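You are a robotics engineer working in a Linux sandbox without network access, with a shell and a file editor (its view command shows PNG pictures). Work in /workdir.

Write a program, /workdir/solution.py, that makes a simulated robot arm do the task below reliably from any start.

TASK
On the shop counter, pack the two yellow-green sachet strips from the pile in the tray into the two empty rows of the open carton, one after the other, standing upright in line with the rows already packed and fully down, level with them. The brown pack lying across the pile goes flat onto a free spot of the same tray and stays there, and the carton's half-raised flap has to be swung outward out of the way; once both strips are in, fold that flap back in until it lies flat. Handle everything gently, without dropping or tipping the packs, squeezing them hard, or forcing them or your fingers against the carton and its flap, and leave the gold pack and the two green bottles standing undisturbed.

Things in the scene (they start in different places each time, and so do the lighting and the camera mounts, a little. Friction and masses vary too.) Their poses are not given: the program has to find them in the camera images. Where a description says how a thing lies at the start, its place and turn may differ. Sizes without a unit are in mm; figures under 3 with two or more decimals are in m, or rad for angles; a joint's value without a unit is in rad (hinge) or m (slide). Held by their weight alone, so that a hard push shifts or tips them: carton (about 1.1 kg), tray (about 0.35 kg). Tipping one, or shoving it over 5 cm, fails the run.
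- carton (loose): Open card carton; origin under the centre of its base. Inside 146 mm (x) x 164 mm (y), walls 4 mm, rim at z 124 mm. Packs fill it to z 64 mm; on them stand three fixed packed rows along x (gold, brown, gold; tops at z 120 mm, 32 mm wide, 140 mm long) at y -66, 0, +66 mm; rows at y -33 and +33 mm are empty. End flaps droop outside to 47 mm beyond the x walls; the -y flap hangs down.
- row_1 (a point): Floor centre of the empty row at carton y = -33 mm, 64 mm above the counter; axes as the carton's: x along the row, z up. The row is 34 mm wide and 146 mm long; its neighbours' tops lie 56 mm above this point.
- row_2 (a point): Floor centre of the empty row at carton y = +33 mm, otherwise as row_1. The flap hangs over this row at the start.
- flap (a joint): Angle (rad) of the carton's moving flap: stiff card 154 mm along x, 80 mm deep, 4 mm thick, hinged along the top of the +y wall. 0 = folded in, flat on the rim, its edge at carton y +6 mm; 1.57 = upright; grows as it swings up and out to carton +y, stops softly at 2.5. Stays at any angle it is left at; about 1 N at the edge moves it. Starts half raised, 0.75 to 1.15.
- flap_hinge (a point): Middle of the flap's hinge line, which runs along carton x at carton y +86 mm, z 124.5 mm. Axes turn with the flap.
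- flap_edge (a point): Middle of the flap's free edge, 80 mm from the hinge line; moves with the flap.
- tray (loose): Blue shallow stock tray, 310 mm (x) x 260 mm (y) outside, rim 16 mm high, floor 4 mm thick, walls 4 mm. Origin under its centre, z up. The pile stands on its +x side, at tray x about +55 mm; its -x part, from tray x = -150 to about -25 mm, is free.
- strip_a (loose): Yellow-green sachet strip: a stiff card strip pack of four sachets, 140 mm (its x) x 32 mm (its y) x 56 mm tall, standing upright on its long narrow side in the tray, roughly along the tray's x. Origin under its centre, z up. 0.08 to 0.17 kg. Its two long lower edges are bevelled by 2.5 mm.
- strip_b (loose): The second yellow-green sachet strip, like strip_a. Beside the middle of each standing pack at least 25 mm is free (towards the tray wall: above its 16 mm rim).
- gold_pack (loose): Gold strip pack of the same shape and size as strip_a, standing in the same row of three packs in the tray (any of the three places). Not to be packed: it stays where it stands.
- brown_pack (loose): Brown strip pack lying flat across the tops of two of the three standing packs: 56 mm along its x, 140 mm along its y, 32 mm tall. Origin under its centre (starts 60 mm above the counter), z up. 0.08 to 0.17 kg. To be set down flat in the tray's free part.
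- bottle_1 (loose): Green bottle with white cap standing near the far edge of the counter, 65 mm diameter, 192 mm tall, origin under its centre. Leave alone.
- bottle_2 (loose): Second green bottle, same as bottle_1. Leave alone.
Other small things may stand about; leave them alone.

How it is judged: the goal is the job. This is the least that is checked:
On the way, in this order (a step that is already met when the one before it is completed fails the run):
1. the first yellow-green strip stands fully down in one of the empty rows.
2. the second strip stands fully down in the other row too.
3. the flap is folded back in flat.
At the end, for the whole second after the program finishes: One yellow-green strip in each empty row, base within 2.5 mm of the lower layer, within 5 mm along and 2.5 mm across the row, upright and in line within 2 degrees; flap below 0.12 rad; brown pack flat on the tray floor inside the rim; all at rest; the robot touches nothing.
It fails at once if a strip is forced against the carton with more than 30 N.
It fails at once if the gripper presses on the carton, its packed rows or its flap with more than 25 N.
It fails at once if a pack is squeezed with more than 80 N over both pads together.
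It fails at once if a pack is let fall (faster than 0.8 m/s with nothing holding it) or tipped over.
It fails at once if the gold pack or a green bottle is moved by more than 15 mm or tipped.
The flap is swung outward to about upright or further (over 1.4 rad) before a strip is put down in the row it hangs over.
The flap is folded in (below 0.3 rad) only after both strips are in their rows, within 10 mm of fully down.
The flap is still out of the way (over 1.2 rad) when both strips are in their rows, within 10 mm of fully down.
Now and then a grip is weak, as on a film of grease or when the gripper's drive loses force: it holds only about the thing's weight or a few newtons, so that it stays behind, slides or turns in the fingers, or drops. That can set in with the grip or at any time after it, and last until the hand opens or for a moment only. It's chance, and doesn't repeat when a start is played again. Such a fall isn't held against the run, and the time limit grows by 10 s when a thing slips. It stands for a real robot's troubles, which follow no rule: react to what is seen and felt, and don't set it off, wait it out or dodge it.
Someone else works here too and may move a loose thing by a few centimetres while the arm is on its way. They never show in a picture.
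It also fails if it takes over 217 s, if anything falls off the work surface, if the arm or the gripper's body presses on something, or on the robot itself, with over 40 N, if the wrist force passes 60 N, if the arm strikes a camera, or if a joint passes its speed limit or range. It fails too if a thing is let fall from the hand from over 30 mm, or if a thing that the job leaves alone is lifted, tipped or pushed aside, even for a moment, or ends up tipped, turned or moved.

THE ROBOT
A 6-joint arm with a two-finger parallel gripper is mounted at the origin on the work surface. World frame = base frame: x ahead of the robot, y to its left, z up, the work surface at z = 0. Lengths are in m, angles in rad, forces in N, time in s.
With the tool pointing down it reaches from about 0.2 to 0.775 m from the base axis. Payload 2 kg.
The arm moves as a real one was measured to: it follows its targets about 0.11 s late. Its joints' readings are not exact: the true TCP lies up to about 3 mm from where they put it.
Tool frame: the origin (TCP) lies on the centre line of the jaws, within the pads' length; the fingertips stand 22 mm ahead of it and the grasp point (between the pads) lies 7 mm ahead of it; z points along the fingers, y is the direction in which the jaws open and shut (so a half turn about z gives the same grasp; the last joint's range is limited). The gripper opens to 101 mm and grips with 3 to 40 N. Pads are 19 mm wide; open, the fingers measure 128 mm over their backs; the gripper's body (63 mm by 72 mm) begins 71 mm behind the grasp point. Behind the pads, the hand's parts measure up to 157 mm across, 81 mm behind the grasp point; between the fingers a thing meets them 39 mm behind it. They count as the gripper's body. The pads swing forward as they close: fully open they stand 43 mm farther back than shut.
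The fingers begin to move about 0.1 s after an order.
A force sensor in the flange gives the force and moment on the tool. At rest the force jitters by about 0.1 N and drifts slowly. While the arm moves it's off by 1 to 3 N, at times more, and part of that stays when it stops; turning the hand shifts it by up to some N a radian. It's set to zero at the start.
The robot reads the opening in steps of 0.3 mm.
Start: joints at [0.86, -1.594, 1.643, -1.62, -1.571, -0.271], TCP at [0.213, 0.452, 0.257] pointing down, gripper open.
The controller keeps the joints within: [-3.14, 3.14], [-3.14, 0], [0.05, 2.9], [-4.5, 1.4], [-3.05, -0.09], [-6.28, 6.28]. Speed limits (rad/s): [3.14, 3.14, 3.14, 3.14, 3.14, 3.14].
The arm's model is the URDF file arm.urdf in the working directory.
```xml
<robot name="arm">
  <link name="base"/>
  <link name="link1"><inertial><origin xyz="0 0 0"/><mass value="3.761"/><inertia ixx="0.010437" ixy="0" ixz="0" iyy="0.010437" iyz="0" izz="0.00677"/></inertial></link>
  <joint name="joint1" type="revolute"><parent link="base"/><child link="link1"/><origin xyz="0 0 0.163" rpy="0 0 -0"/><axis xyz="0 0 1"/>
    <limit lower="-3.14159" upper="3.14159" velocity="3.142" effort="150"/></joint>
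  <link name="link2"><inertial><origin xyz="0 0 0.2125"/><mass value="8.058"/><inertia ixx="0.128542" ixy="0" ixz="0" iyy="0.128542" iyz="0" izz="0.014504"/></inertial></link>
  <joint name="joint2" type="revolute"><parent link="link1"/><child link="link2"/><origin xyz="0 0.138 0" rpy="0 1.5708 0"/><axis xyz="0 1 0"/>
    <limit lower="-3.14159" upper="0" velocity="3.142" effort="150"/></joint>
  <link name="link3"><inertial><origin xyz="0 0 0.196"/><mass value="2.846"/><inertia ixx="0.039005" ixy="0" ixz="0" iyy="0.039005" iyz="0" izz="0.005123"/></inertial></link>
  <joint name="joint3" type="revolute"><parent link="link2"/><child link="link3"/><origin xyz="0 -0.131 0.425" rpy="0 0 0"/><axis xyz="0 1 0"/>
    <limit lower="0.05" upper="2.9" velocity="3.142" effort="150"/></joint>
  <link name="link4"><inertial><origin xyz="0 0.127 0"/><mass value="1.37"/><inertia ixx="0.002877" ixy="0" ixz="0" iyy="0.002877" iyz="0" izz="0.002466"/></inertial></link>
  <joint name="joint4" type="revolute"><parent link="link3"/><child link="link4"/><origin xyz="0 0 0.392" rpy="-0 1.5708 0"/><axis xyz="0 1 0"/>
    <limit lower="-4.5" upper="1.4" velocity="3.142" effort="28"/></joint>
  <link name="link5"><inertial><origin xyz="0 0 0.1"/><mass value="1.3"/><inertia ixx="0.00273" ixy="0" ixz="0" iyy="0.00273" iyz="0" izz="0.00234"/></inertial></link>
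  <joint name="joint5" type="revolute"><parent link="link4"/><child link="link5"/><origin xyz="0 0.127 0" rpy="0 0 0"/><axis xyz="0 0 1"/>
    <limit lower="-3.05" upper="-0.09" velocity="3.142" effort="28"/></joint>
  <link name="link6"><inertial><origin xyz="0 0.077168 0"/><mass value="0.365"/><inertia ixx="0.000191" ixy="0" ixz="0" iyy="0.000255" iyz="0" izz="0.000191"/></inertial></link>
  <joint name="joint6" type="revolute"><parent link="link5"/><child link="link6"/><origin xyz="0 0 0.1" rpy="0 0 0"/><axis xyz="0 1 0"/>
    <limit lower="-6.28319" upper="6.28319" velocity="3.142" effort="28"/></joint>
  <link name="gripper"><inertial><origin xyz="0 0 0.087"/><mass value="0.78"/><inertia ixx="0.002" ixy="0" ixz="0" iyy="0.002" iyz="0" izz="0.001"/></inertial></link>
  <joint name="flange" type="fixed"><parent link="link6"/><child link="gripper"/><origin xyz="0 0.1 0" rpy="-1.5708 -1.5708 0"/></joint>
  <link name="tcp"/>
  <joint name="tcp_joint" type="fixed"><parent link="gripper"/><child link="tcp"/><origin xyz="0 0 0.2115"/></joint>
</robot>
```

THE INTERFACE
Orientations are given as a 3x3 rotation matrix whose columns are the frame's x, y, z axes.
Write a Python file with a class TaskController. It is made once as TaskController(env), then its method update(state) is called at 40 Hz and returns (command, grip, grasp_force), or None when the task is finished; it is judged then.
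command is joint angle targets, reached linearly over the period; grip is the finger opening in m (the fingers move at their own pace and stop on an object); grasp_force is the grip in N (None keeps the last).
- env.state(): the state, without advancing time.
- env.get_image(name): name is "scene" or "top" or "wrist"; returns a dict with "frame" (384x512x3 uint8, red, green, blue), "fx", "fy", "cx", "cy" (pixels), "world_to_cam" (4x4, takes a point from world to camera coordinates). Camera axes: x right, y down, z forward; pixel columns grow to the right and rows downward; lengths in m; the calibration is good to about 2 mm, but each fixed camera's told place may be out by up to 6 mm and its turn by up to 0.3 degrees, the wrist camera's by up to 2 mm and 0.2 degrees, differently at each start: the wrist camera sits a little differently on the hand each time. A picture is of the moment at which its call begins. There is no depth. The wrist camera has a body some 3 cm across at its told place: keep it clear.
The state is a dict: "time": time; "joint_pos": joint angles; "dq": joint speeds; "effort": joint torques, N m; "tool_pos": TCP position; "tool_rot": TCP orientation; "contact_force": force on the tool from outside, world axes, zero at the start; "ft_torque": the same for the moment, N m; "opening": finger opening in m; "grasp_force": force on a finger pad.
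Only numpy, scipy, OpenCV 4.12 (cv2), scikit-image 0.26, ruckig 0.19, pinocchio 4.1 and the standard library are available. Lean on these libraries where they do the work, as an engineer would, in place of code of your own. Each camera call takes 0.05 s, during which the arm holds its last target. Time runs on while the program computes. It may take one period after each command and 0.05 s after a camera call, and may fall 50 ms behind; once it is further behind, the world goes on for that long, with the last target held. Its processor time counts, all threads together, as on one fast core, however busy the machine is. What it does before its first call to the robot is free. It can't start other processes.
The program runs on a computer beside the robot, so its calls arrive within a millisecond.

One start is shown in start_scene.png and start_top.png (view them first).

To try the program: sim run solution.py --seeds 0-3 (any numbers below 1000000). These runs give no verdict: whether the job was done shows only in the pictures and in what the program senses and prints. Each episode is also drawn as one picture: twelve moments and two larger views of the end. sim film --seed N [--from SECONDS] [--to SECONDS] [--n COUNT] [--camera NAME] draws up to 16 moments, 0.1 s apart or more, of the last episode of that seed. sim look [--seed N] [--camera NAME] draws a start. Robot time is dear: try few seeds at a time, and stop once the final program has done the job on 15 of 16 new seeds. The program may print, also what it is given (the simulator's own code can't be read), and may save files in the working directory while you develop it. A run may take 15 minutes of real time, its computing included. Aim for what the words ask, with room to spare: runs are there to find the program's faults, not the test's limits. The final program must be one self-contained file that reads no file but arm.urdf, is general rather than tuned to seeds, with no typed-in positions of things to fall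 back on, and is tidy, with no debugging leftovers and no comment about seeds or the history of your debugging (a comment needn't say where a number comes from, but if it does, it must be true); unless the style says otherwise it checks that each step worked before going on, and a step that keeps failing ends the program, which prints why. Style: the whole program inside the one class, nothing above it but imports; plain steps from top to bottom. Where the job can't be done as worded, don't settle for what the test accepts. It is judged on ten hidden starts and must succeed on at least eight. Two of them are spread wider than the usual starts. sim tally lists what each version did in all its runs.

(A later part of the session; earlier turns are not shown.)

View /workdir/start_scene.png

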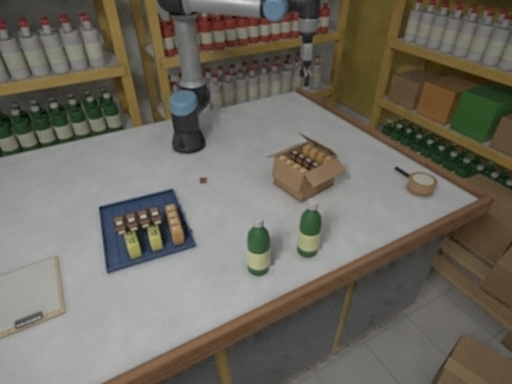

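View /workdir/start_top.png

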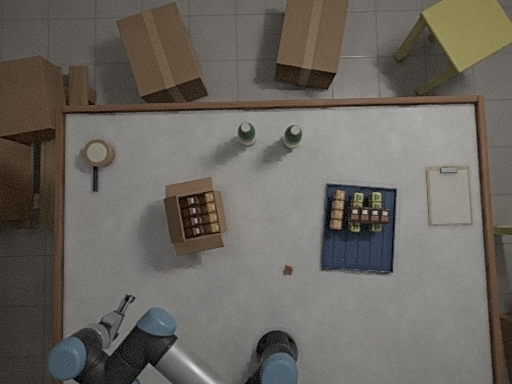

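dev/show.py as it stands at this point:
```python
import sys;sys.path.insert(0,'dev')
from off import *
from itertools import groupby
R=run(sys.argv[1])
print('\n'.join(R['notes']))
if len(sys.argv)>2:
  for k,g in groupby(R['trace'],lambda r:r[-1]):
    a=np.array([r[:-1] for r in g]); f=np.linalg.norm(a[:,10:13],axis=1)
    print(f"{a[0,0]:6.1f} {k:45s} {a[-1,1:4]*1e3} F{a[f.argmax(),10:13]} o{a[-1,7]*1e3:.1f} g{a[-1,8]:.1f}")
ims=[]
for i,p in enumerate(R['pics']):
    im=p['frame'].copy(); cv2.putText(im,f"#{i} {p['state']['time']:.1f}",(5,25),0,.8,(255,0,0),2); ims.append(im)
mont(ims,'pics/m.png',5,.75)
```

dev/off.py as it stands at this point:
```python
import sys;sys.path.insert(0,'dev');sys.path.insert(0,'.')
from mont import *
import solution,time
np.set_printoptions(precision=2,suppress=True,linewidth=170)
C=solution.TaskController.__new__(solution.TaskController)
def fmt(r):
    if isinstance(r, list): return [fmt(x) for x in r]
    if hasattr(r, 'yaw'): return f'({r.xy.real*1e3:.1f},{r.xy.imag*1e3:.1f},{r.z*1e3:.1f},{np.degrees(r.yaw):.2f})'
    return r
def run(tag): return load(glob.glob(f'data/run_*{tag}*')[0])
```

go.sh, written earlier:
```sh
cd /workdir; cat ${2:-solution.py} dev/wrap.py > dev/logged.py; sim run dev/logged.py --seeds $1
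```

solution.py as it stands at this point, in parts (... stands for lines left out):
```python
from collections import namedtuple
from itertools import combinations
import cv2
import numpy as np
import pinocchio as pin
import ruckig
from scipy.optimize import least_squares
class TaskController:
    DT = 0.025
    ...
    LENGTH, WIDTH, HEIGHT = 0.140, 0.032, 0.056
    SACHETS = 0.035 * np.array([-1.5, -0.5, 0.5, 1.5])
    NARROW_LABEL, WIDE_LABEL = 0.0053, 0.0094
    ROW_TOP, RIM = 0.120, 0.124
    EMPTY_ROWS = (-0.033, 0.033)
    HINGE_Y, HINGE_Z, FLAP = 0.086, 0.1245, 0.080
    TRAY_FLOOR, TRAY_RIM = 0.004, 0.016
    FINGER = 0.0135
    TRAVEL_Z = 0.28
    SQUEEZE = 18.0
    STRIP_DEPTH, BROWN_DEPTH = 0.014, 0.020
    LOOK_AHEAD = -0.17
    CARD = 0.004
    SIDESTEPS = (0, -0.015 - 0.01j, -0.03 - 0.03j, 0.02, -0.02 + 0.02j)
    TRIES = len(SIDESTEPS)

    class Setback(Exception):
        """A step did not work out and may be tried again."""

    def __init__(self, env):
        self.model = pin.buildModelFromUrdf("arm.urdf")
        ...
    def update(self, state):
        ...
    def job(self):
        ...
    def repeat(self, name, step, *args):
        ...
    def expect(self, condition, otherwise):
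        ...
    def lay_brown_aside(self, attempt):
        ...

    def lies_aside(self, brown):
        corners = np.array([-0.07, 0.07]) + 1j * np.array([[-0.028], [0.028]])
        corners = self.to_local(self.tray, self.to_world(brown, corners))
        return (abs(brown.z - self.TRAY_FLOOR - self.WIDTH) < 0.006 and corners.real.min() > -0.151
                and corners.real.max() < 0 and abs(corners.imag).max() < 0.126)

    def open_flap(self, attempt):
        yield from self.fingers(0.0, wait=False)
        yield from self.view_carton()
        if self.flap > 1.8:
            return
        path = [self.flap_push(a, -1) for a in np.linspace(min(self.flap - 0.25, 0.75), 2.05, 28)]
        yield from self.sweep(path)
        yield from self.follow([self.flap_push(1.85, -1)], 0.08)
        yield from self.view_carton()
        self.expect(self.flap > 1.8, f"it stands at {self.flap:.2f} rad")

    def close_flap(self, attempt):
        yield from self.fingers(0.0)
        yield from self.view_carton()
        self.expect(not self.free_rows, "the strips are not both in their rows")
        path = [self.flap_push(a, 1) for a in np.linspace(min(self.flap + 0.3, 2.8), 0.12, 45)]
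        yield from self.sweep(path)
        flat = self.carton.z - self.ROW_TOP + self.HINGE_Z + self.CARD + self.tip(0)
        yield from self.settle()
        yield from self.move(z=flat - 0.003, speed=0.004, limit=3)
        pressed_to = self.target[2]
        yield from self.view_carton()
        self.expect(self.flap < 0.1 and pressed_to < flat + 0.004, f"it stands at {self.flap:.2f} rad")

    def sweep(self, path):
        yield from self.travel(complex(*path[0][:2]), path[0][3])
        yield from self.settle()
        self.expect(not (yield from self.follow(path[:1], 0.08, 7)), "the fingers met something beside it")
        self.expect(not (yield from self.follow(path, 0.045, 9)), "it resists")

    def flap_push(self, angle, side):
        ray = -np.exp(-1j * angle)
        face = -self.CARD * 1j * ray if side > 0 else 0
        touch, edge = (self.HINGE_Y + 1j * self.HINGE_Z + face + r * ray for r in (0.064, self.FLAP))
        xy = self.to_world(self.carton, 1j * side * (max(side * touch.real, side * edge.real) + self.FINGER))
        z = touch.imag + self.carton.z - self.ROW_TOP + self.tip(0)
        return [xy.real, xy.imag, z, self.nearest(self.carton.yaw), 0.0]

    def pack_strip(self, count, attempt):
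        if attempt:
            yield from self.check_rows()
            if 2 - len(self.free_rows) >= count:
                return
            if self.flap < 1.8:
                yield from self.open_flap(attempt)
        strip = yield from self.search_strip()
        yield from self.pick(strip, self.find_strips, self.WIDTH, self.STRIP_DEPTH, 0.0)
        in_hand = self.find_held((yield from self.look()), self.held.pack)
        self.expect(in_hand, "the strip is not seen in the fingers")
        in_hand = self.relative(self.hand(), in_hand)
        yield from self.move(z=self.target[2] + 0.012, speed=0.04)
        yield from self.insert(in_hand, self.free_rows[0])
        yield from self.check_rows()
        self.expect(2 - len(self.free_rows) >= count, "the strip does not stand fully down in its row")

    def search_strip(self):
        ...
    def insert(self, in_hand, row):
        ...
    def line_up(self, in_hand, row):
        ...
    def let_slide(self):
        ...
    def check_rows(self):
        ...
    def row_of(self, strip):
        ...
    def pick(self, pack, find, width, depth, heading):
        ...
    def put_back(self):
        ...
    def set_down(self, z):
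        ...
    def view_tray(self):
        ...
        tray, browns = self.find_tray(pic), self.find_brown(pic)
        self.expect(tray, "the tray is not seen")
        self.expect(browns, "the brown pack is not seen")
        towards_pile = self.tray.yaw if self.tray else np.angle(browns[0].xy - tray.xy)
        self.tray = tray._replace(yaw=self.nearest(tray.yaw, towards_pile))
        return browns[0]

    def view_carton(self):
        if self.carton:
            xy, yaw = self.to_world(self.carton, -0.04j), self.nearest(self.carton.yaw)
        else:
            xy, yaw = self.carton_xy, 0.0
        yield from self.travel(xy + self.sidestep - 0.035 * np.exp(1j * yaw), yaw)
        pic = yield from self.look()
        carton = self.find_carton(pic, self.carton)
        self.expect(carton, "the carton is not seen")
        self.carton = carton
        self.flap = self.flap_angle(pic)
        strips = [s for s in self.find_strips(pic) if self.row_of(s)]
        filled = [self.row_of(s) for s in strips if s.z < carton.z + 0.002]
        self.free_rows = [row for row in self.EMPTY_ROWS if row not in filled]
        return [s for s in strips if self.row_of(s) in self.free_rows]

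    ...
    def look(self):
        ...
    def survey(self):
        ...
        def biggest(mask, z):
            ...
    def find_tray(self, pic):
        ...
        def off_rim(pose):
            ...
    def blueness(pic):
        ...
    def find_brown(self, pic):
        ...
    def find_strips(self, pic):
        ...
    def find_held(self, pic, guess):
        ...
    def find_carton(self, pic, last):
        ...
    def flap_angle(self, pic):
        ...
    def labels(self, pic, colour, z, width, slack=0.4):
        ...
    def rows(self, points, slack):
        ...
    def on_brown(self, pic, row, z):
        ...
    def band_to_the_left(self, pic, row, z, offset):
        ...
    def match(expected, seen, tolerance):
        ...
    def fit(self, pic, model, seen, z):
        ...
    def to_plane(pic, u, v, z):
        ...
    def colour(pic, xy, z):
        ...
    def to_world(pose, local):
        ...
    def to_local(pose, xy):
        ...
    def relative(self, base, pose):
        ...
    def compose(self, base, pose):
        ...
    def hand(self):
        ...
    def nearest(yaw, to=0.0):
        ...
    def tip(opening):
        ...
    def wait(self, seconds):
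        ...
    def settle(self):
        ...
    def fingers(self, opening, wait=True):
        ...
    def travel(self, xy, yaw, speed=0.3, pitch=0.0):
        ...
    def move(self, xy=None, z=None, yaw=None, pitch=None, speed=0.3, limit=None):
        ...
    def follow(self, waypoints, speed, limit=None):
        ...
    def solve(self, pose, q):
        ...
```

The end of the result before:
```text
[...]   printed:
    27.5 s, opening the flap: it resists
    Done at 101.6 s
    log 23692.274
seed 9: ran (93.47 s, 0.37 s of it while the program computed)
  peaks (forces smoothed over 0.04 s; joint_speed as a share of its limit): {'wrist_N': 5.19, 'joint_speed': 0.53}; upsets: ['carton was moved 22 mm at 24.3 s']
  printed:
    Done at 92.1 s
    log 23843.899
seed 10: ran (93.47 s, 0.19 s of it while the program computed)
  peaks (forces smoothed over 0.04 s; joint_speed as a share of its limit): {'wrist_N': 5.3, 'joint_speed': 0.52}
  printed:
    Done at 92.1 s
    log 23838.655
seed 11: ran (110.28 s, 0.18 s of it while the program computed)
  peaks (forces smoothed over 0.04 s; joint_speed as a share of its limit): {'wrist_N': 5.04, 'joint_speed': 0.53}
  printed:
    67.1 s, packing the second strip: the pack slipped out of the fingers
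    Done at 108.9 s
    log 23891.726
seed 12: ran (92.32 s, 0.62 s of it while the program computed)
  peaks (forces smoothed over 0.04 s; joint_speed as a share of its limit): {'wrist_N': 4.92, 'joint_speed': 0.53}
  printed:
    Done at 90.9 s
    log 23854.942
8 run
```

```bash
cd /workdir; python dev/show.py 23692.274 | head -16;  python - <<'E'
import sys;sys.path.insert(0,'dev')
from off import *
def sh(tag,a,b,k=1):
    R=run(tag); T=np.array([r[:-1] for r in R['trace']]); T=T[(T[:,0]>a)&(T[:,0]<b)][::k]
    print(np.c_[T[:,0],T[:,1:4]*1e3,T[:,10:13],T[:,7]*1e3,T[:,8]])
sh('23692.274',25.5,27.8,3); sh('23891.726',64.5,67,2)
E
python dev/show.py 23891.726 | tail -28; sim film --seed 8 --from 25.5 --to 28 --n 8
```

View /workdir/pics/m.png

```text
4.5 #1 find_tray (501.8,-269.6,0.0,177.18)
4.5 #1 find_brown ['(555.2,-286.4,93.1,84.42)']
7.7 #2 find_brown ['(553.7,-286.5,93.4,84.48)']
21.3 #3 find_tray (501.7,-269.7,0.0,177.22)
21.3 #3 find_brown ['(408.4,-266.1,38.6,87.22)']
23.8 #4 find_carton (667.3,201.6,122.4,6.93)
23.8 #4 flap_angle 0.79
23.8 #4 find_strips []
29.5 #5 find_carton (675.7,215.0,121.0,6.91)
29.5 #5 flap_angle 0.91
29.5 #5 find_strips []
37.1 #6 find_carton (675.9,214.9,121.3,6.93)
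37.1 #6 flap_angle 1.87
37.1 #6 find_strips []
39.6 #7 find_strips ['(554.1,-319.9,61.5,-4.18)', '(552.8,-246.4,60.6,-4.72)']
41.8 #8 find_strips ['(554.0,-246.9,62.0,-4.79)']
[[ 25.52 666.9  205.45 247.51   0.38   0.64  -0.1   -0.     0.  ]
 [ 25.59 666.91 205.45 241.53   0.51   0.11  -0.21  -0.     0.  ]
 [ 25.67 666.92 205.43 235.54   0.64   0.47   0.38  -0.     0.  ]
 [ 25.74 666.91 205.47 229.51  -0.17   0.32   0.54  -0.     0.  ]
 [ 25.82 666.91 205.47 223.54   0.4    0.11   0.36  -0.     0.  ]
 [ 25.89 666.89 205.47 217.53   0.29   0.61   0.22  -0.     0.  ]
 [ 25.97 666.9  205.47 211.54   0.25   0.26   0.76  -0.     0.  ]
 [ 26.04 666.89 205.48 205.51   0.68   0.54   0.14  -0.     0.  ]
 [ 26.12 666.9  205.47 199.49   0.27   0.55   0.14  -0.     0.  ]
 [ 26.19 666.9  205.44 193.52   0.68   0.22   0.2   -0.     0.  ]
 [ 26.27 666.84 205.43 187.86   0.36   0.13  -0.49  -0.     0.  ]
 [ 26.34 666.76 205.46 183.86   0.89   0.58  -0.2   -0.     0.  ]
 [ 26.42 666.79 205.45 182.31   0.65   0.39   0.12  -0.     0.  ]
 [ 26.49 666.81 205.52 181.99   0.72   0.39  -0.01  -0.     0.  ]
 [ 26.57 666.7  206.29 182.89   0.39   0.24  -0.21  -0.     0.  ]
 [ 26.64 666.54 207.99 184.94   0.57   0.19  -0.25  -0.     0.  ]
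 [ 26.72 666.31 210.11 187.34   0.31   0.42  -0.07  -0.     0.  ]
 [ 26.79 666.05 212.41 189.71  -0.07   0.44  -0.54  -0.     0.  ]
 [ 26.87 665.73 214.9  191.98   0.35   0.51  -0.06  -0.     0.  ]
 [ 26.94 665.45 217.46 194.19   0.29  -0.31  -0.14  -0.     0.  ]
 [ 27.02 665.12 220.11 196.2    0.27   0.09  -0.16  -0.     0.  ]
 [ 27.09 664.76 222.89 198.13   0.42  -0.72  -0.15  -0.     0.  ]
 [ 27.17 664.45 225.69 199.96   0.65   0.05  -0.16  -0.     0.  ]
 [ 27.24 664.09 228.6  201.62   0.48   0.27  -0.46  -0.     0.  ]
 [ 27.32 663.74 231.31 203.2    0.67  -3.05   1.28  -0.     1.62]
 [ 27.39 663.56 233.93 204.96  -0.27  -6.22   5.05  -0.     2.97]
 [ 27.47 663.29 236.76 206.6   -0.55  -6.45   6.45  -0.     3.27]
 [ 27.54 663.21 238.15 207.28  -0.59  -4.38   6.32  -0.     2.78]
 [ 27.62 663.44 235.87 206.54   0.53  -4.08   3.71  -0.     1.74]
 [ 27.69 663.27 235.55 207.09   1.29  -0.18  -1.2   -0.     0.35]
 [ 27.77 663.03 235.68 211.12  -0.02   0.59  -1.39  -0.     0.  ]]
[[  64.51  477.54 -234.56   66.84    0.1     0.33   -0.04   45.86    0.  ]
 [  64.56  477.53 -234.55   65.91    0.29    0.13   -0.47   45.86    0.  ]
 [  64.61  477.48 -234.49   65.26    0.17    0.11   -0.37   45.86    0.  ]
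 [  64.66  477.49 -234.51   64.99    0.12    0.08   -0.23   45.86    0.  ]
 [  64.71  477.54 -234.54   64.89    0.06    0.21   -0.14   45.86    0.  ]
 [  64.76  477.51 -234.52   64.8     0.11    0.02   -0.17   44.62    0.  ]
 [  64.81  477.54 -234.54   64.83    0.05    0.07   -0.18   43.06    0.  ]
 [  64.86  477.54 -234.53   64.82    0.08    0.04   -0.14   41.5     0.  ]
 [  64.91  477.55 -234.52   64.82   -0.14   -0.05   -0.03   40.25    0.  ]
 [  64.96  477.56 -234.53   64.82   -0.06    0.02   -0.07   38.69    0.  ]
 [  65.01  477.55 -234.53   64.82   -0.11    0.09   -0.25   37.13    0.  ]
 [  65.06  477.56 -234.55   64.84    0.13    0.02   -0.16   35.57    0.  ]
 [  65.11  477.55 -234.56   64.83    0.01    0.06   -0.22   34.01    0.  ]
 [  65.16  477.56 -234.55   64.83   -0.11    0.53    0.26   32.76    0.2 ]
 [  65.21  477.62 -234.59   64.96   -0.18    0.25    1.43   31.51   10.39]
 [  65.26  477.64 -234.63   65.01   -0.51    0.43    2.07   31.51   16.8 ]
 [  65.31  477.64 -234.61   64.98   -0.38    0.28    2.41   31.51   16.82]
 [  65.36  477.62 -234.59   64.98   -0.46    0.32    2.25   31.51   16.82]
 [  65.41  477.64 -234.61   65.     -0.41    0.37    2.38   31.51   16.82]
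 [  65.46  477.64 -234.61   64.98   -0.38    0.39    2.28   31.51   16.82]
 [  65.51  477.64 -234.59   64.99   -0.52    0.43    2.27   31.51   16.82]
 [  65.56  477.64 -234.6    65.     -0.47    0.33    2.17   31.51   16.82]
 [  65.61  477.62 -234.6    64.98   -0.46    0.27    2.19   31.51   16.82]
 [  65.66  477.63 -234.57   64.98   -0.32    0.33    2.13   31.51   16.82]
 [  65.71  477.65 -234.62   65.01   -0.47    0.42    2.09   31.51   16.82]
 [  65.76  477.62 -234.62   64.99   -0.36    0.33    2.3    31.51   16.82]
 [  65.81  477.62 -234.6    64.97   -0.37    0.38    2.2    31.51   16.82]
 [  65.91  477.61 -234.59   64.94    0.7    -0.33   -1.68   31.51   10.83]
 [  65.96  477.61 -234.6    64.92    0.9    -0.33   -1.91   31.51   10.12]
 [  66.01  477.51 -234.49   64.96    0.39   -0.21   -3.28   31.51    9.99]
 [  66.06  477.44 -234.47   65.54    0.01   -0.32   -3.45   31.51    9.81]
 [  66.11  477.44 -234.5    66.8     0.14   -0.48   -3.6    31.51    9.38]
 [  66.16  477.45 -234.48   68.48    0.45   -0.08   -3.2    31.51    8.83]
 [  66.21  477.48 -234.48   70.38    0.56   -0.01   -3.54   31.51    8.86]
 [  66.26  477.51 -234.5    72.35    0.66   -0.03   -3.5    31.51    9.19]
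 [  66.31  477.54 -234.5    74.2     0.46    0.02   -3.38   31.51    9.19]
 [  66.36  477.57 -234.53   75.58    0.7    -0.23   -3.4    31.51    9.19]
 [  66.41  477.58 -234.53   76.33    0.66   -0.15   -3.24   31.51    9.19]
 [  66.46  477.56 -234.55   76.7     0.52   -0.21   -3.38   31.2     9.19]
 [  66.51  477.5  -234.5    77.13    0.75   -0.38   -4.     31.2     9.19]
 [  66.56  477.41 -234.44   78.3     0.66   -0.7    -3.91   31.2     9.12]
 [  66.61  477.38 -234.45   80.92    1.04   -0.65   -3.35   24.65    0.  ]
 [  66.66  477.41 -234.44   85.      0.8    -0.54   -2.62   20.28    0.  ]
 [  66.71  477.69 -234.65   88.48    0.67   -0.41   -2.43   19.97    0.  ]
 [  66.76  477.72 -234.67   90.03    0.31   -0.35   -2.49   19.97    0.  ]
 [  66.81  477.65 -234.63   90.61    0.27   -0.49   -2.43   19.97    0.  ]
 [  66.86  477.59 -234.58   90.78    0.26   -0.38   -2.86   19.97    0.  ]
 [  66.91  477.6  -234.56   90.85    0.6    -0.09   -2.71   19.97    0.  ]
 [  66.96  477.57 -234.56   90.88    0.52   -0.29   -2.7    19.97    0.  ]]
45.8 #9 find_carton (537.5,290.3,120.3,-10.20)
46.4 #10 find_held (531.6,257.8,194.2,-10.20) in hand (0.3,-0.4,-4.6,-0.01)
46.4 #10 find_carton (537.5,290.3,120.4,-10.17)
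56.8 #11 find_carton (536.8,290.3,119.9,-10.35)
56.8 #11 flap_angle 2.0100000000000002
56.8 #11 find_strips ['(530.8,257.5,120.2,-10.11)']
59.5 #12 find_strips ['(476.9,-234.3,59.9,-6.85)']
61.8 #13 find_strips ['(477.5,-234.5,60.3,-6.92)']
65.8 #14 find_held (478.0,-235.0,60.7,-6.78) in hand (0.4,-0.4,-4.3,0.14)
70.7 #15 find_carton (536.8,290.4,120.1,-10.36)
70.7 #15 flap_angle 1.8
70.7 #15 find_strips ['(530.8,257.6,119.8,-10.11)']
73.3 #16 find_strips ['(476.8,-235.2,59.7,-6.97)']
75.5 #17 find_strips ['(477.6,-235.0,60.4,-6.89)']
79.6 #18 find_held (478.0,-235.4,60.6,-6.83) in hand (0.3,-0.4,-4.5,0.05)
85.6 #19 find_held (542.9,322.3,193.7,-10.30) in hand (0.3,-0.4,-4.7,0.06)
85.6 #19 find_carton (538.1,290.0,121.0,-10.38)
86.2 #20 find_held (544.0,322.5,193.6,-10.36) in hand (0.3,-0.3,-4.8,0.07)
86.2 #20 find_carton (538.2,289.9,120.9,-10.41)
96.8 #21 find_carton (536.7,290.4,119.9,-10.37)
96.8 #21 flap_angle 1.82
96.8 #21 find_strips ['(542.7,322.5,119.5,-10.42)', '(530.8,257.6,120.1,-10.06)']
98.1 #22 find_carton (536.9,290.3,120.0,-10.37)
98.1 #22 flap_angle 2.0
98.1 #22 find_strips ['(530.7,257.5,119.4,-10.12)', '(542.8,322.4,119.8,-10.38)']
108.9 #23 find_carton (536.9,290.2,120.4,-10.43)
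108.9 #23 flap_angle 0.04
108.9 #23 find_strips ['(530.8,257.4,119.4,-10.13)']
picture: /workdir/pics/part_0_8.png
```

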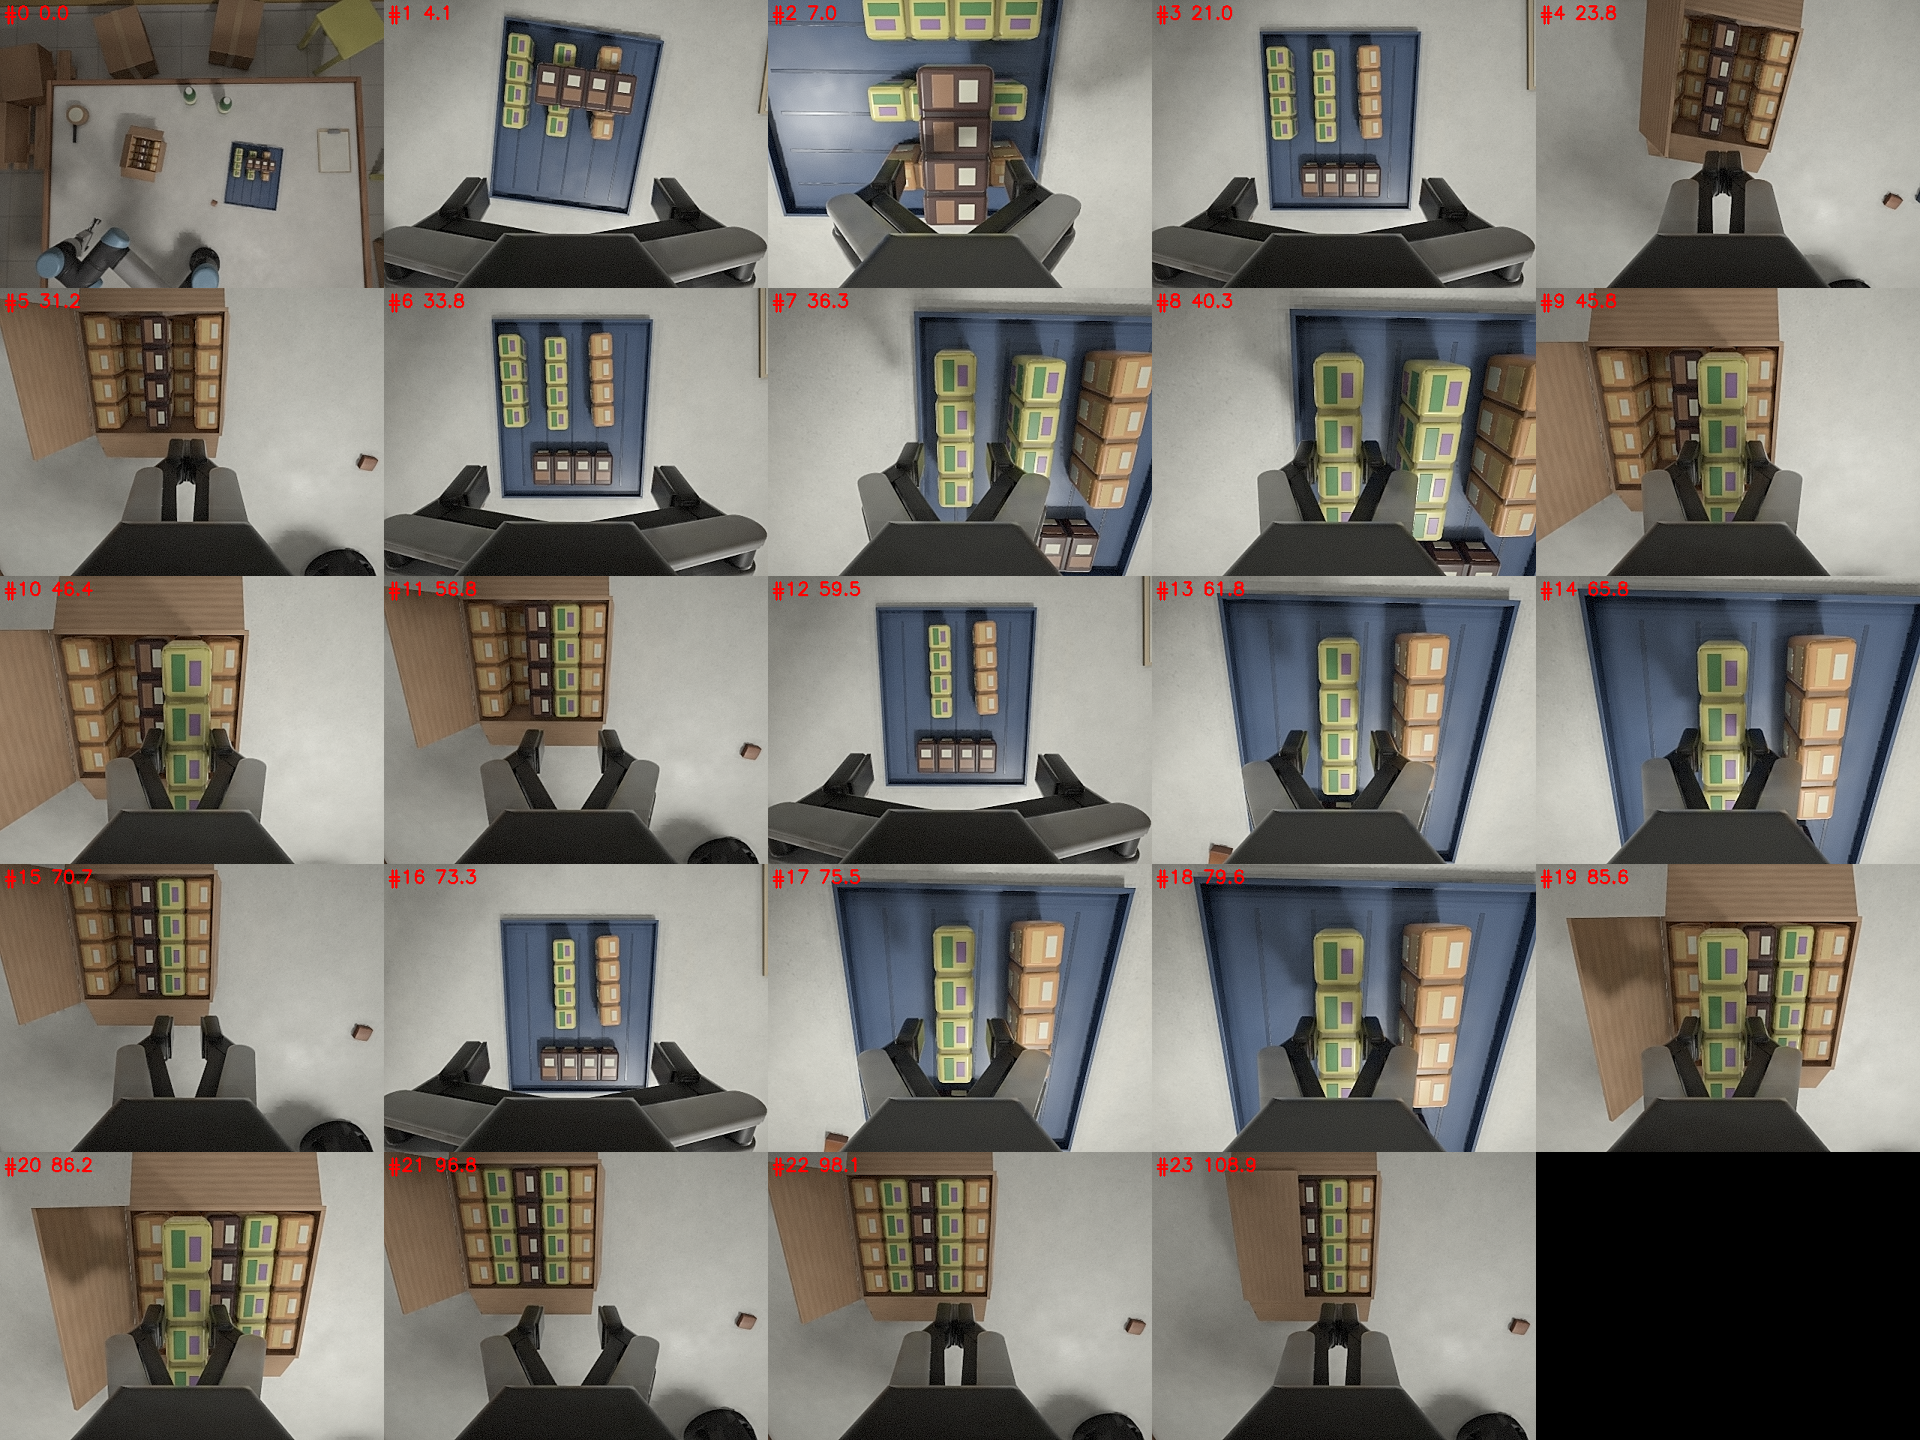

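```bash
cd /workdir; python - <<'E'
import sys;sys.path.insert(0,'dev')
from off import *
R=run('23891.726'); R2=run('23692.274');ims=[]
for p in (R['pics'][15],R['pics'][21],R['pics'][23],R2['pics'][6],R2['pics'][4]):
    C.carton=C.find_carton(p,None)
    across = np.arange(-0.02, 0.22, 0.0005)
    lines = C.to_world(C.carton, np.linspace(-0.045, 0.045, 31) + 1j * across[:, None])
    colours = cv2.blur(C.colour(p, lines, .1245), (1, 3))
    hue, sat, val = cv2.split(cv2.cvtColor(np.float32(colours / 255), cv2.COLOR_RGB2HSV))
    k=slice(0,440,20)
    print(C.flap_angle(p));print(np.array([across*1e3,np.median(hue,1),np.median(sat,1),np.sort(abs(val[:, 2:] - val[:, :-2]), 1)[:, -4]/val.mean(1)])[:,k])
E
```

```text
1.8
[[-20.   -10.     0.    10.    20.    30.    40.    50.    60.    70.    80.    90.   100.   110.   120.   130.   140.   150.   160.   170.   180.   190.  ]
 [ 50.91  20.    21.75  18.4   35.33  28.35  31.53  29.66  31.11  38.34  27.69  28.72  29.08  29.08  29.27  29.33  29.52  29.56  29.33  29.09   0.     0.  ]
 [  0.43   0.25   0.38   0.47   0.48   0.61   0.5    0.51   0.47   0.44   0.46   0.39   0.38   0.38   0.38   0.36   0.37   0.37   0.37   0.36   0.     0.  ]
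 [  0.53   0.62   0.67   0.42   0.53   0.31   0.41   0.42   0.38   0.49   0.08   0.05   0.04   0.03   0.05   0.04   0.04   0.03   0.03   0.27   0.35    nan]]
1.82
[[-20.   -10.     0.    10.    20.    30.    40.    50.    60.    70.    80.    90.   100.   110.   120.   130.   140.   150.   160.   170.   180.   190.  ]
 [ 50.48  15.    22.7   20.    52.5   51.7   81.03  30.2   30.62  38.49  27.27  29.19  29.02  29.3   29.3   29.49  29.27  29.3   29.33  29.33   0.     0.  ]
 [  0.44   0.29   0.41   0.46   0.38   0.34   0.45   0.51   0.47   0.44   0.47   0.4    0.38   0.39   0.38   0.36   0.37   0.37   0.37   0.36   0.     0.  ]
 [  0.57   0.72   0.72   0.52   0.33   0.43   0.49   0.48   0.38   0.47   0.08   0.05   0.05   0.05   0.05   0.05   0.04   0.03   0.03   0.19   0.94    nan]]
0.04
[[-20.   -10.     0.    10.    20.    30.    40.    50.    60.    70.    80.    90.   100.   110.   120.   130.   140.   150.   160.   170.   180.   190.  ]
 [ 52.5   18.75  19.71  29.47  29.23  29.47  29.23  29.23  29.24  29.27  29.51  42.58  50.    52.17  52.17  52.5   54.55  54.78  54.55  54.55  54.78   0.  ]
 [  0.42   0.28   0.43   0.36   0.35   0.36   0.36   0.35   0.37   0.36   0.35   0.09   0.07   0.06   0.06   0.05   0.05   0.06   0.06   0.05   0.05   0.  ]
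 [  0.38   0.56   0.67   0.03   0.04   0.04   0.04   0.03   0.03   0.03   0.03   0.04   0.03   0.04   0.04   0.03   0.03   0.04   0.03   0.02   0.08   0.38]]
1.87
[[-20.   -10.     0.    10.    20.    30.    40.    50.    60.    70.    80.    90.   100.   110.   120.   130.   140.   150.   160.   170.   180.   190.  ]
 [ 29.6   16.36  22.5   19.76  33.44  28.78  33.33  30.43  31.21  39.47  28.39  29.26  29.03  29.02  28.8   29.23  28.67  28.91  29.14  28.62   0.     0.  ]
 [  0.23   0.26   0.41   0.42   0.52   0.58   0.41   0.49   0.46   0.41   0.47   0.37   0.38   0.39   0.38   0.38   0.39   0.39   0.4    0.4    0.     0.  ]
 [  0.69   0.5    0.51   0.44   0.47   0.54   0.43   0.43   0.36   0.49   0.08   0.04   0.03   0.04   0.04   0.04   0.04   0.04   0.06   0.14   0.51    nan]]
0.79
[[-20.   -10.     0.    10.    20.    30.    40.    50.    60.    70.    80.    90.   100.   110.   120.   130.   140.   150.   160.   170.   180.   190.  ]
 [ 28.92  17.78  22.41  20.67  30.54  35.29  27.48  29.14  29.39  29.4   29.37  34.15  53.08  54.19  56.25  58.    60.    58.    58.    57.86  56.    56.  ]
 [  0.58   0.29   0.42   0.39   0.53   0.5    0.6    0.36   0.35   0.38   0.35   0.23   0.08   0.07   0.06   0.06   0.06   0.06   0.06   0.07   0.07   0.07]
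 [  0.49   0.37   0.46   0.52   0.37   0.51   0.26   0.04   0.06   0.05   0.04   0.09   0.08   0.05   0.05   0.03   0.02   0.03   0.02   0.02   0.03   0.04]]
<stdin>:11: RuntimeWarning: invalid value encountered in divide
```

```bash
cd /workdir; python - <<'E'
s=open('solution.py').read()
a=s.index("    def open_flap"); b=s.index("    def pack_strip")
s=s[:a]+'''    def open_flap(self, attempt):
        yield from self.fingers(0.0, wait=False)
        yield from self.view_carton()
        if self.flap > self.FLAP_CLEAR:
            return
        start = self.flap - 0.15
        yield from self.reach_beside_flap(start, -1)
        self.carton = self.find_carton((yield from self.look()), self.carton) or self.carton
        yield from self.swing_flap(start, 2.05, -1)
        yield from self.follow([self.flap_push(2.05, -1, 0.008)], 0.08)
        yield from self.view_carton()
        self.expect(self.flap > self.FLAP_CLEAR, f"it stands at {self.flap:.2f} rad")

    def close_flap(self, attempt):
        yield from self.fingers(0.0)
        yield from self.view_carton()
        start = min(self.flap + 0.1, 2.5)
        yield from self.reach_beside_flap(start, 1)
        yield from self.swing_flap(start, 0.12, 1)
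        flat = self.carton.z - self.ROW_TOP + self.HINGE_Z + self.CARD + self.tip(0)
        yield from self.settle()
        yield from self.move(z=flat - 0.003, speed=0.004, limit=3)
        pressed_to = self.target[2]
        yield from self.view_carton(-0.05)
        self.expect(self.flap < 0.1 and pressed_to < flat + 0.004, f"it stands at {self.flap:.2f} rad")

    def reach_beside_flap(self, angle, side):
        pose = self.flap_push(angle, side, 0.015)
        yield from self.travel(complex(*pose[:2]), pose[3])
        yield from self.settle()
        self.expect(not (yield from self.follow([pose], 0.08, 7)), "the fingers met something beside it")

    def swing_flap(self, start, end, side):
        path = [self.flap_push(angle, side) for angle in np.linspace(start, end, 40)]
        self.expect(not (yield from self.follow(path, 0.045, 9)), "it resists")

    def flap_push(self, angle, side, gap=0.0):
        ray = -np.exp(-1j * angle)
        hinge = self.HINGE_Y + 1j * self.HINGE_Z - (self.CARD * 1j * ray if side > 0 else 0)
        lean = side * (angle - np.pi / 2)
        if lean > 0:
            touch = hinge + self.FLAP * ray - 1j * np.interp(lean, [0.3, 0.95], [0.013, 0.024])
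        else:
            touch = hinge + (self.FLAP - 0.013) * ray
        xy = self.to_world(self.carton, 1j * (touch.real + side * (self.FINGER + gap)))
        z = touch.imag + self.carton.z - self.ROW_TOP + self.tip(0)
        return [xy.real, xy.imag, z, self.nearest(self.carton.yaw), 0.0]

'''+s[b:]
s=s.replace("def view_carton(self):","def view_carton(self, across=0.0):").replace("self.to_world(self.carton, -0.04j)","self.to_world(self.carton, 1j * across)")
s=s.replace("if self.flap < 1.8:","if self.flap < self.FLAP_CLEAR:").replace("    CARD = 0.004\n","    CARD = 0.004\n    FLAP_CLEAR = 1.75\n")
open('solution.py','w').write(s)
E
cat > dev/drop.py <<'E'

_B0 = TaskController
class TaskController(_B0):
    fall_at=None
    def job(self):
        self.tray_xy, self.carton_xy = self.survey()
        rng=np.random.default_rng(int(abs(self.tray_xy)*1e6))
        yield from self.repeat("b", self.lay_brown_aside)
        yield from self.repeat("f", self.open_flap)
        for k in range(2):
          try:
            self.lost_at=[]
            strip = yield from self.search_strip()
            yield from self.pick(strip, self.find_strips, self.WIDTH, self.STRIP_DEPTH, 0.0)
            self.fall_at=self.state['time']+rng.uniform(.8,4.0)
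            yield from self.travel(self.to_world(self.carton, 1j * self.EMPTY_ROWS[k]), self.nearest(self.carton.yaw), speed=0.22)
            yield from self.move(z=.2,speed=.15)
            for _ in range(5): yield from self.move(z=self.target[2]+.001,speed=.001)
          except self.Setback as e:
            print(e,self.hand())
            if not self.lost_at: continue
            yield from self.fingers(.1,wait=False)
            yield from self.travel(self.lost_at[-1],0,pitch=-.17); yield from self.look()
    def update(self,st):
        r=super().update(st)
        if r and self.fall_at and 0<st['time']-self.fall_at<.25: return r[0],.0325,r[2]
        return r
E
cat solution.py dev/drop.py > dev/d.py; sh dev/go.sh 8-11 dev/d.py | grep -v drawn | tee /tmp/o; python - <<'E'
import sys;sys.path.insert(0,'dev')
from off import *
ims=[]
for l in open('/tmp/o'):
    if ' log ' in l:
        R=run(l.split()[1]); ims+=[p['frame'] for p in R['pics'] if p['where'][:2]==['look','job'] or p['where'][0]=='job']
        T=np.array([r[:-1] for r in R['trace'] if 'swing' in r[-1]]); print(abs(T[:,10:13]).max(0),[n for n in R['notes'] if 'flap' in n or 'carton' in n])
mont(ims,'pics/m.png',4)
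E
```

View /workdir/pics/m.png

```text
seed 8: ran (57.24 s, 0.14 s of it while the program computed)
  peaks (forces smoothed over 0.04 s; joint_speed as a share of its limit): {'wrist_N': 3.8, 'joint_speed': 0.52}; upsets: ['carton was moved 16 mm at 25.5 s']
  printed:
    the pack slipped out of the fingers Pose(xy=(0.5539151107102689-0.24685383940050978j), z=np.float64(0.10405396504423899), yaw=np.float64(-0.0823560003930849))
    the pack slipped out of the fingers Pose(xy=(0.6549684556267478+0.17455213079094223j), z=np.float64(0.2800131925102376), yaw=np.float64(0.09013199999998776))
    log 24068.199
seed 9: ran (52.2 s, 0.07 s of it while the program computed)
  peaks (forces smoothed over 0.04 s; joint_speed as a share of its limit): {'wrist_N': 28.3, 'joint_speed': 0.53}; upsets: ['carton was moved 22 mm at 22.5 s']
  printed:
    the pack slipped out of the fingers Pose(xy=(0.6109451832547785+0.16064814856124396j), z=np.float64(0.28004063809892127), yaw=np.float64(0.1501920000226361))
    the pack slipped out of the fingers Pose(xy=(0.5817197625058113+0.19251321223583487j), z=np.float64(0.2800151150455295), yaw=np.float64(0.11566800000149317))
    log 24080.022
seed 10: ran (59.37 s, 0.29 s of it while the program computed)
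  peaks (forces smoothed over 0.04 s; joint_speed as a share of its limit): {'wrist_N': 2.82, 'joint_speed': 0.52}
  printed:
    the pack slipped out of the fingers Pose(xy=(0.5020601826928079+0.13825952114523074j), z=np.float64(0.24778741040484906), yaw=np.float64(-0.13189200018547478))
    the pack slipped out of the fingers Pose(xy=(0.6637623930050027-0.06957392563317953j), z=np.float64(0.2799843772966897), yaw=np.float64(0.11203200038927275))
    log 24065.581
seed 11: ran (58.3 s, 0.05 s of it while the program computed)
  peaks (forces smoothed over 0.04 s; joint_speed as a share of its limit): {'wrist_N': 3.37, 'joint_speed': 0.53}
  printed:
    the pack slipped out of the fingers Pose(xy=(0.4916301788327033-0.16543193270708662j), z=np.float64(0.279996655389677), yaw=np.float64(-0.121596000082854))
    the pack slipped out of the fingers Pose(xy=(0.5432977410848111+0.32233422614528495j), z=np.float64(0.28000949400608977), yaw=np.float64(-0.1814639992789862))
    log 24058.331
4 run
[1.43 1.56 2.02] ['23.3 #4 find_carton (667.4,201.6,122.4,6.93)', '23.3 #4 flap_angle 0.79', '26.3 #5 find_carton (676.8,214.9,122.6,6.89)', '32.0 #6 find_carton (676.4,214.5,121.7,6.88)', '32.0 #6 flap_angle 2.0300000000000002']
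[1.41 1.76 1.66] ['20.4 #4 find_carton (464.1,-75.8,120.9,6.75)', '20.4 #4 flap_angle 0.8200000000000001', '23.4 #5 find_carton (445.6,-86.6,121.6,6.73)', '28.8 #6 find_carton (445.1,-86.2,120.4,6.82)', '28.8 #6 flap_angle 1.98']
[0.96 1.88 1.9 ] ['24.5 #4 find_carton (506.0,171.1,119.6,-7.64)', '24.5 #4 flap_angle 0.86', '27.5 #5 find_carton (506.9,171.2,121.4,-7.51)', '32.8 #6 find_carton (506.4,171.0,120.2,-7.56)', '32.8 #6 flap_angle 2.04']
[0.99 1.97 1.39] ['23.8 #4 find_carton (537.3,290.2,120.8,-10.42)', '23.8 #4 flap_angle 0.93', '26.7 #5 find_carton (537.8,290.3,121.3,-10.37)', '31.8 #6 find_carton (537.4,290.0,120.9,-10.40)', '31.8 #6 flap_angle 2.0100000000000002']
```

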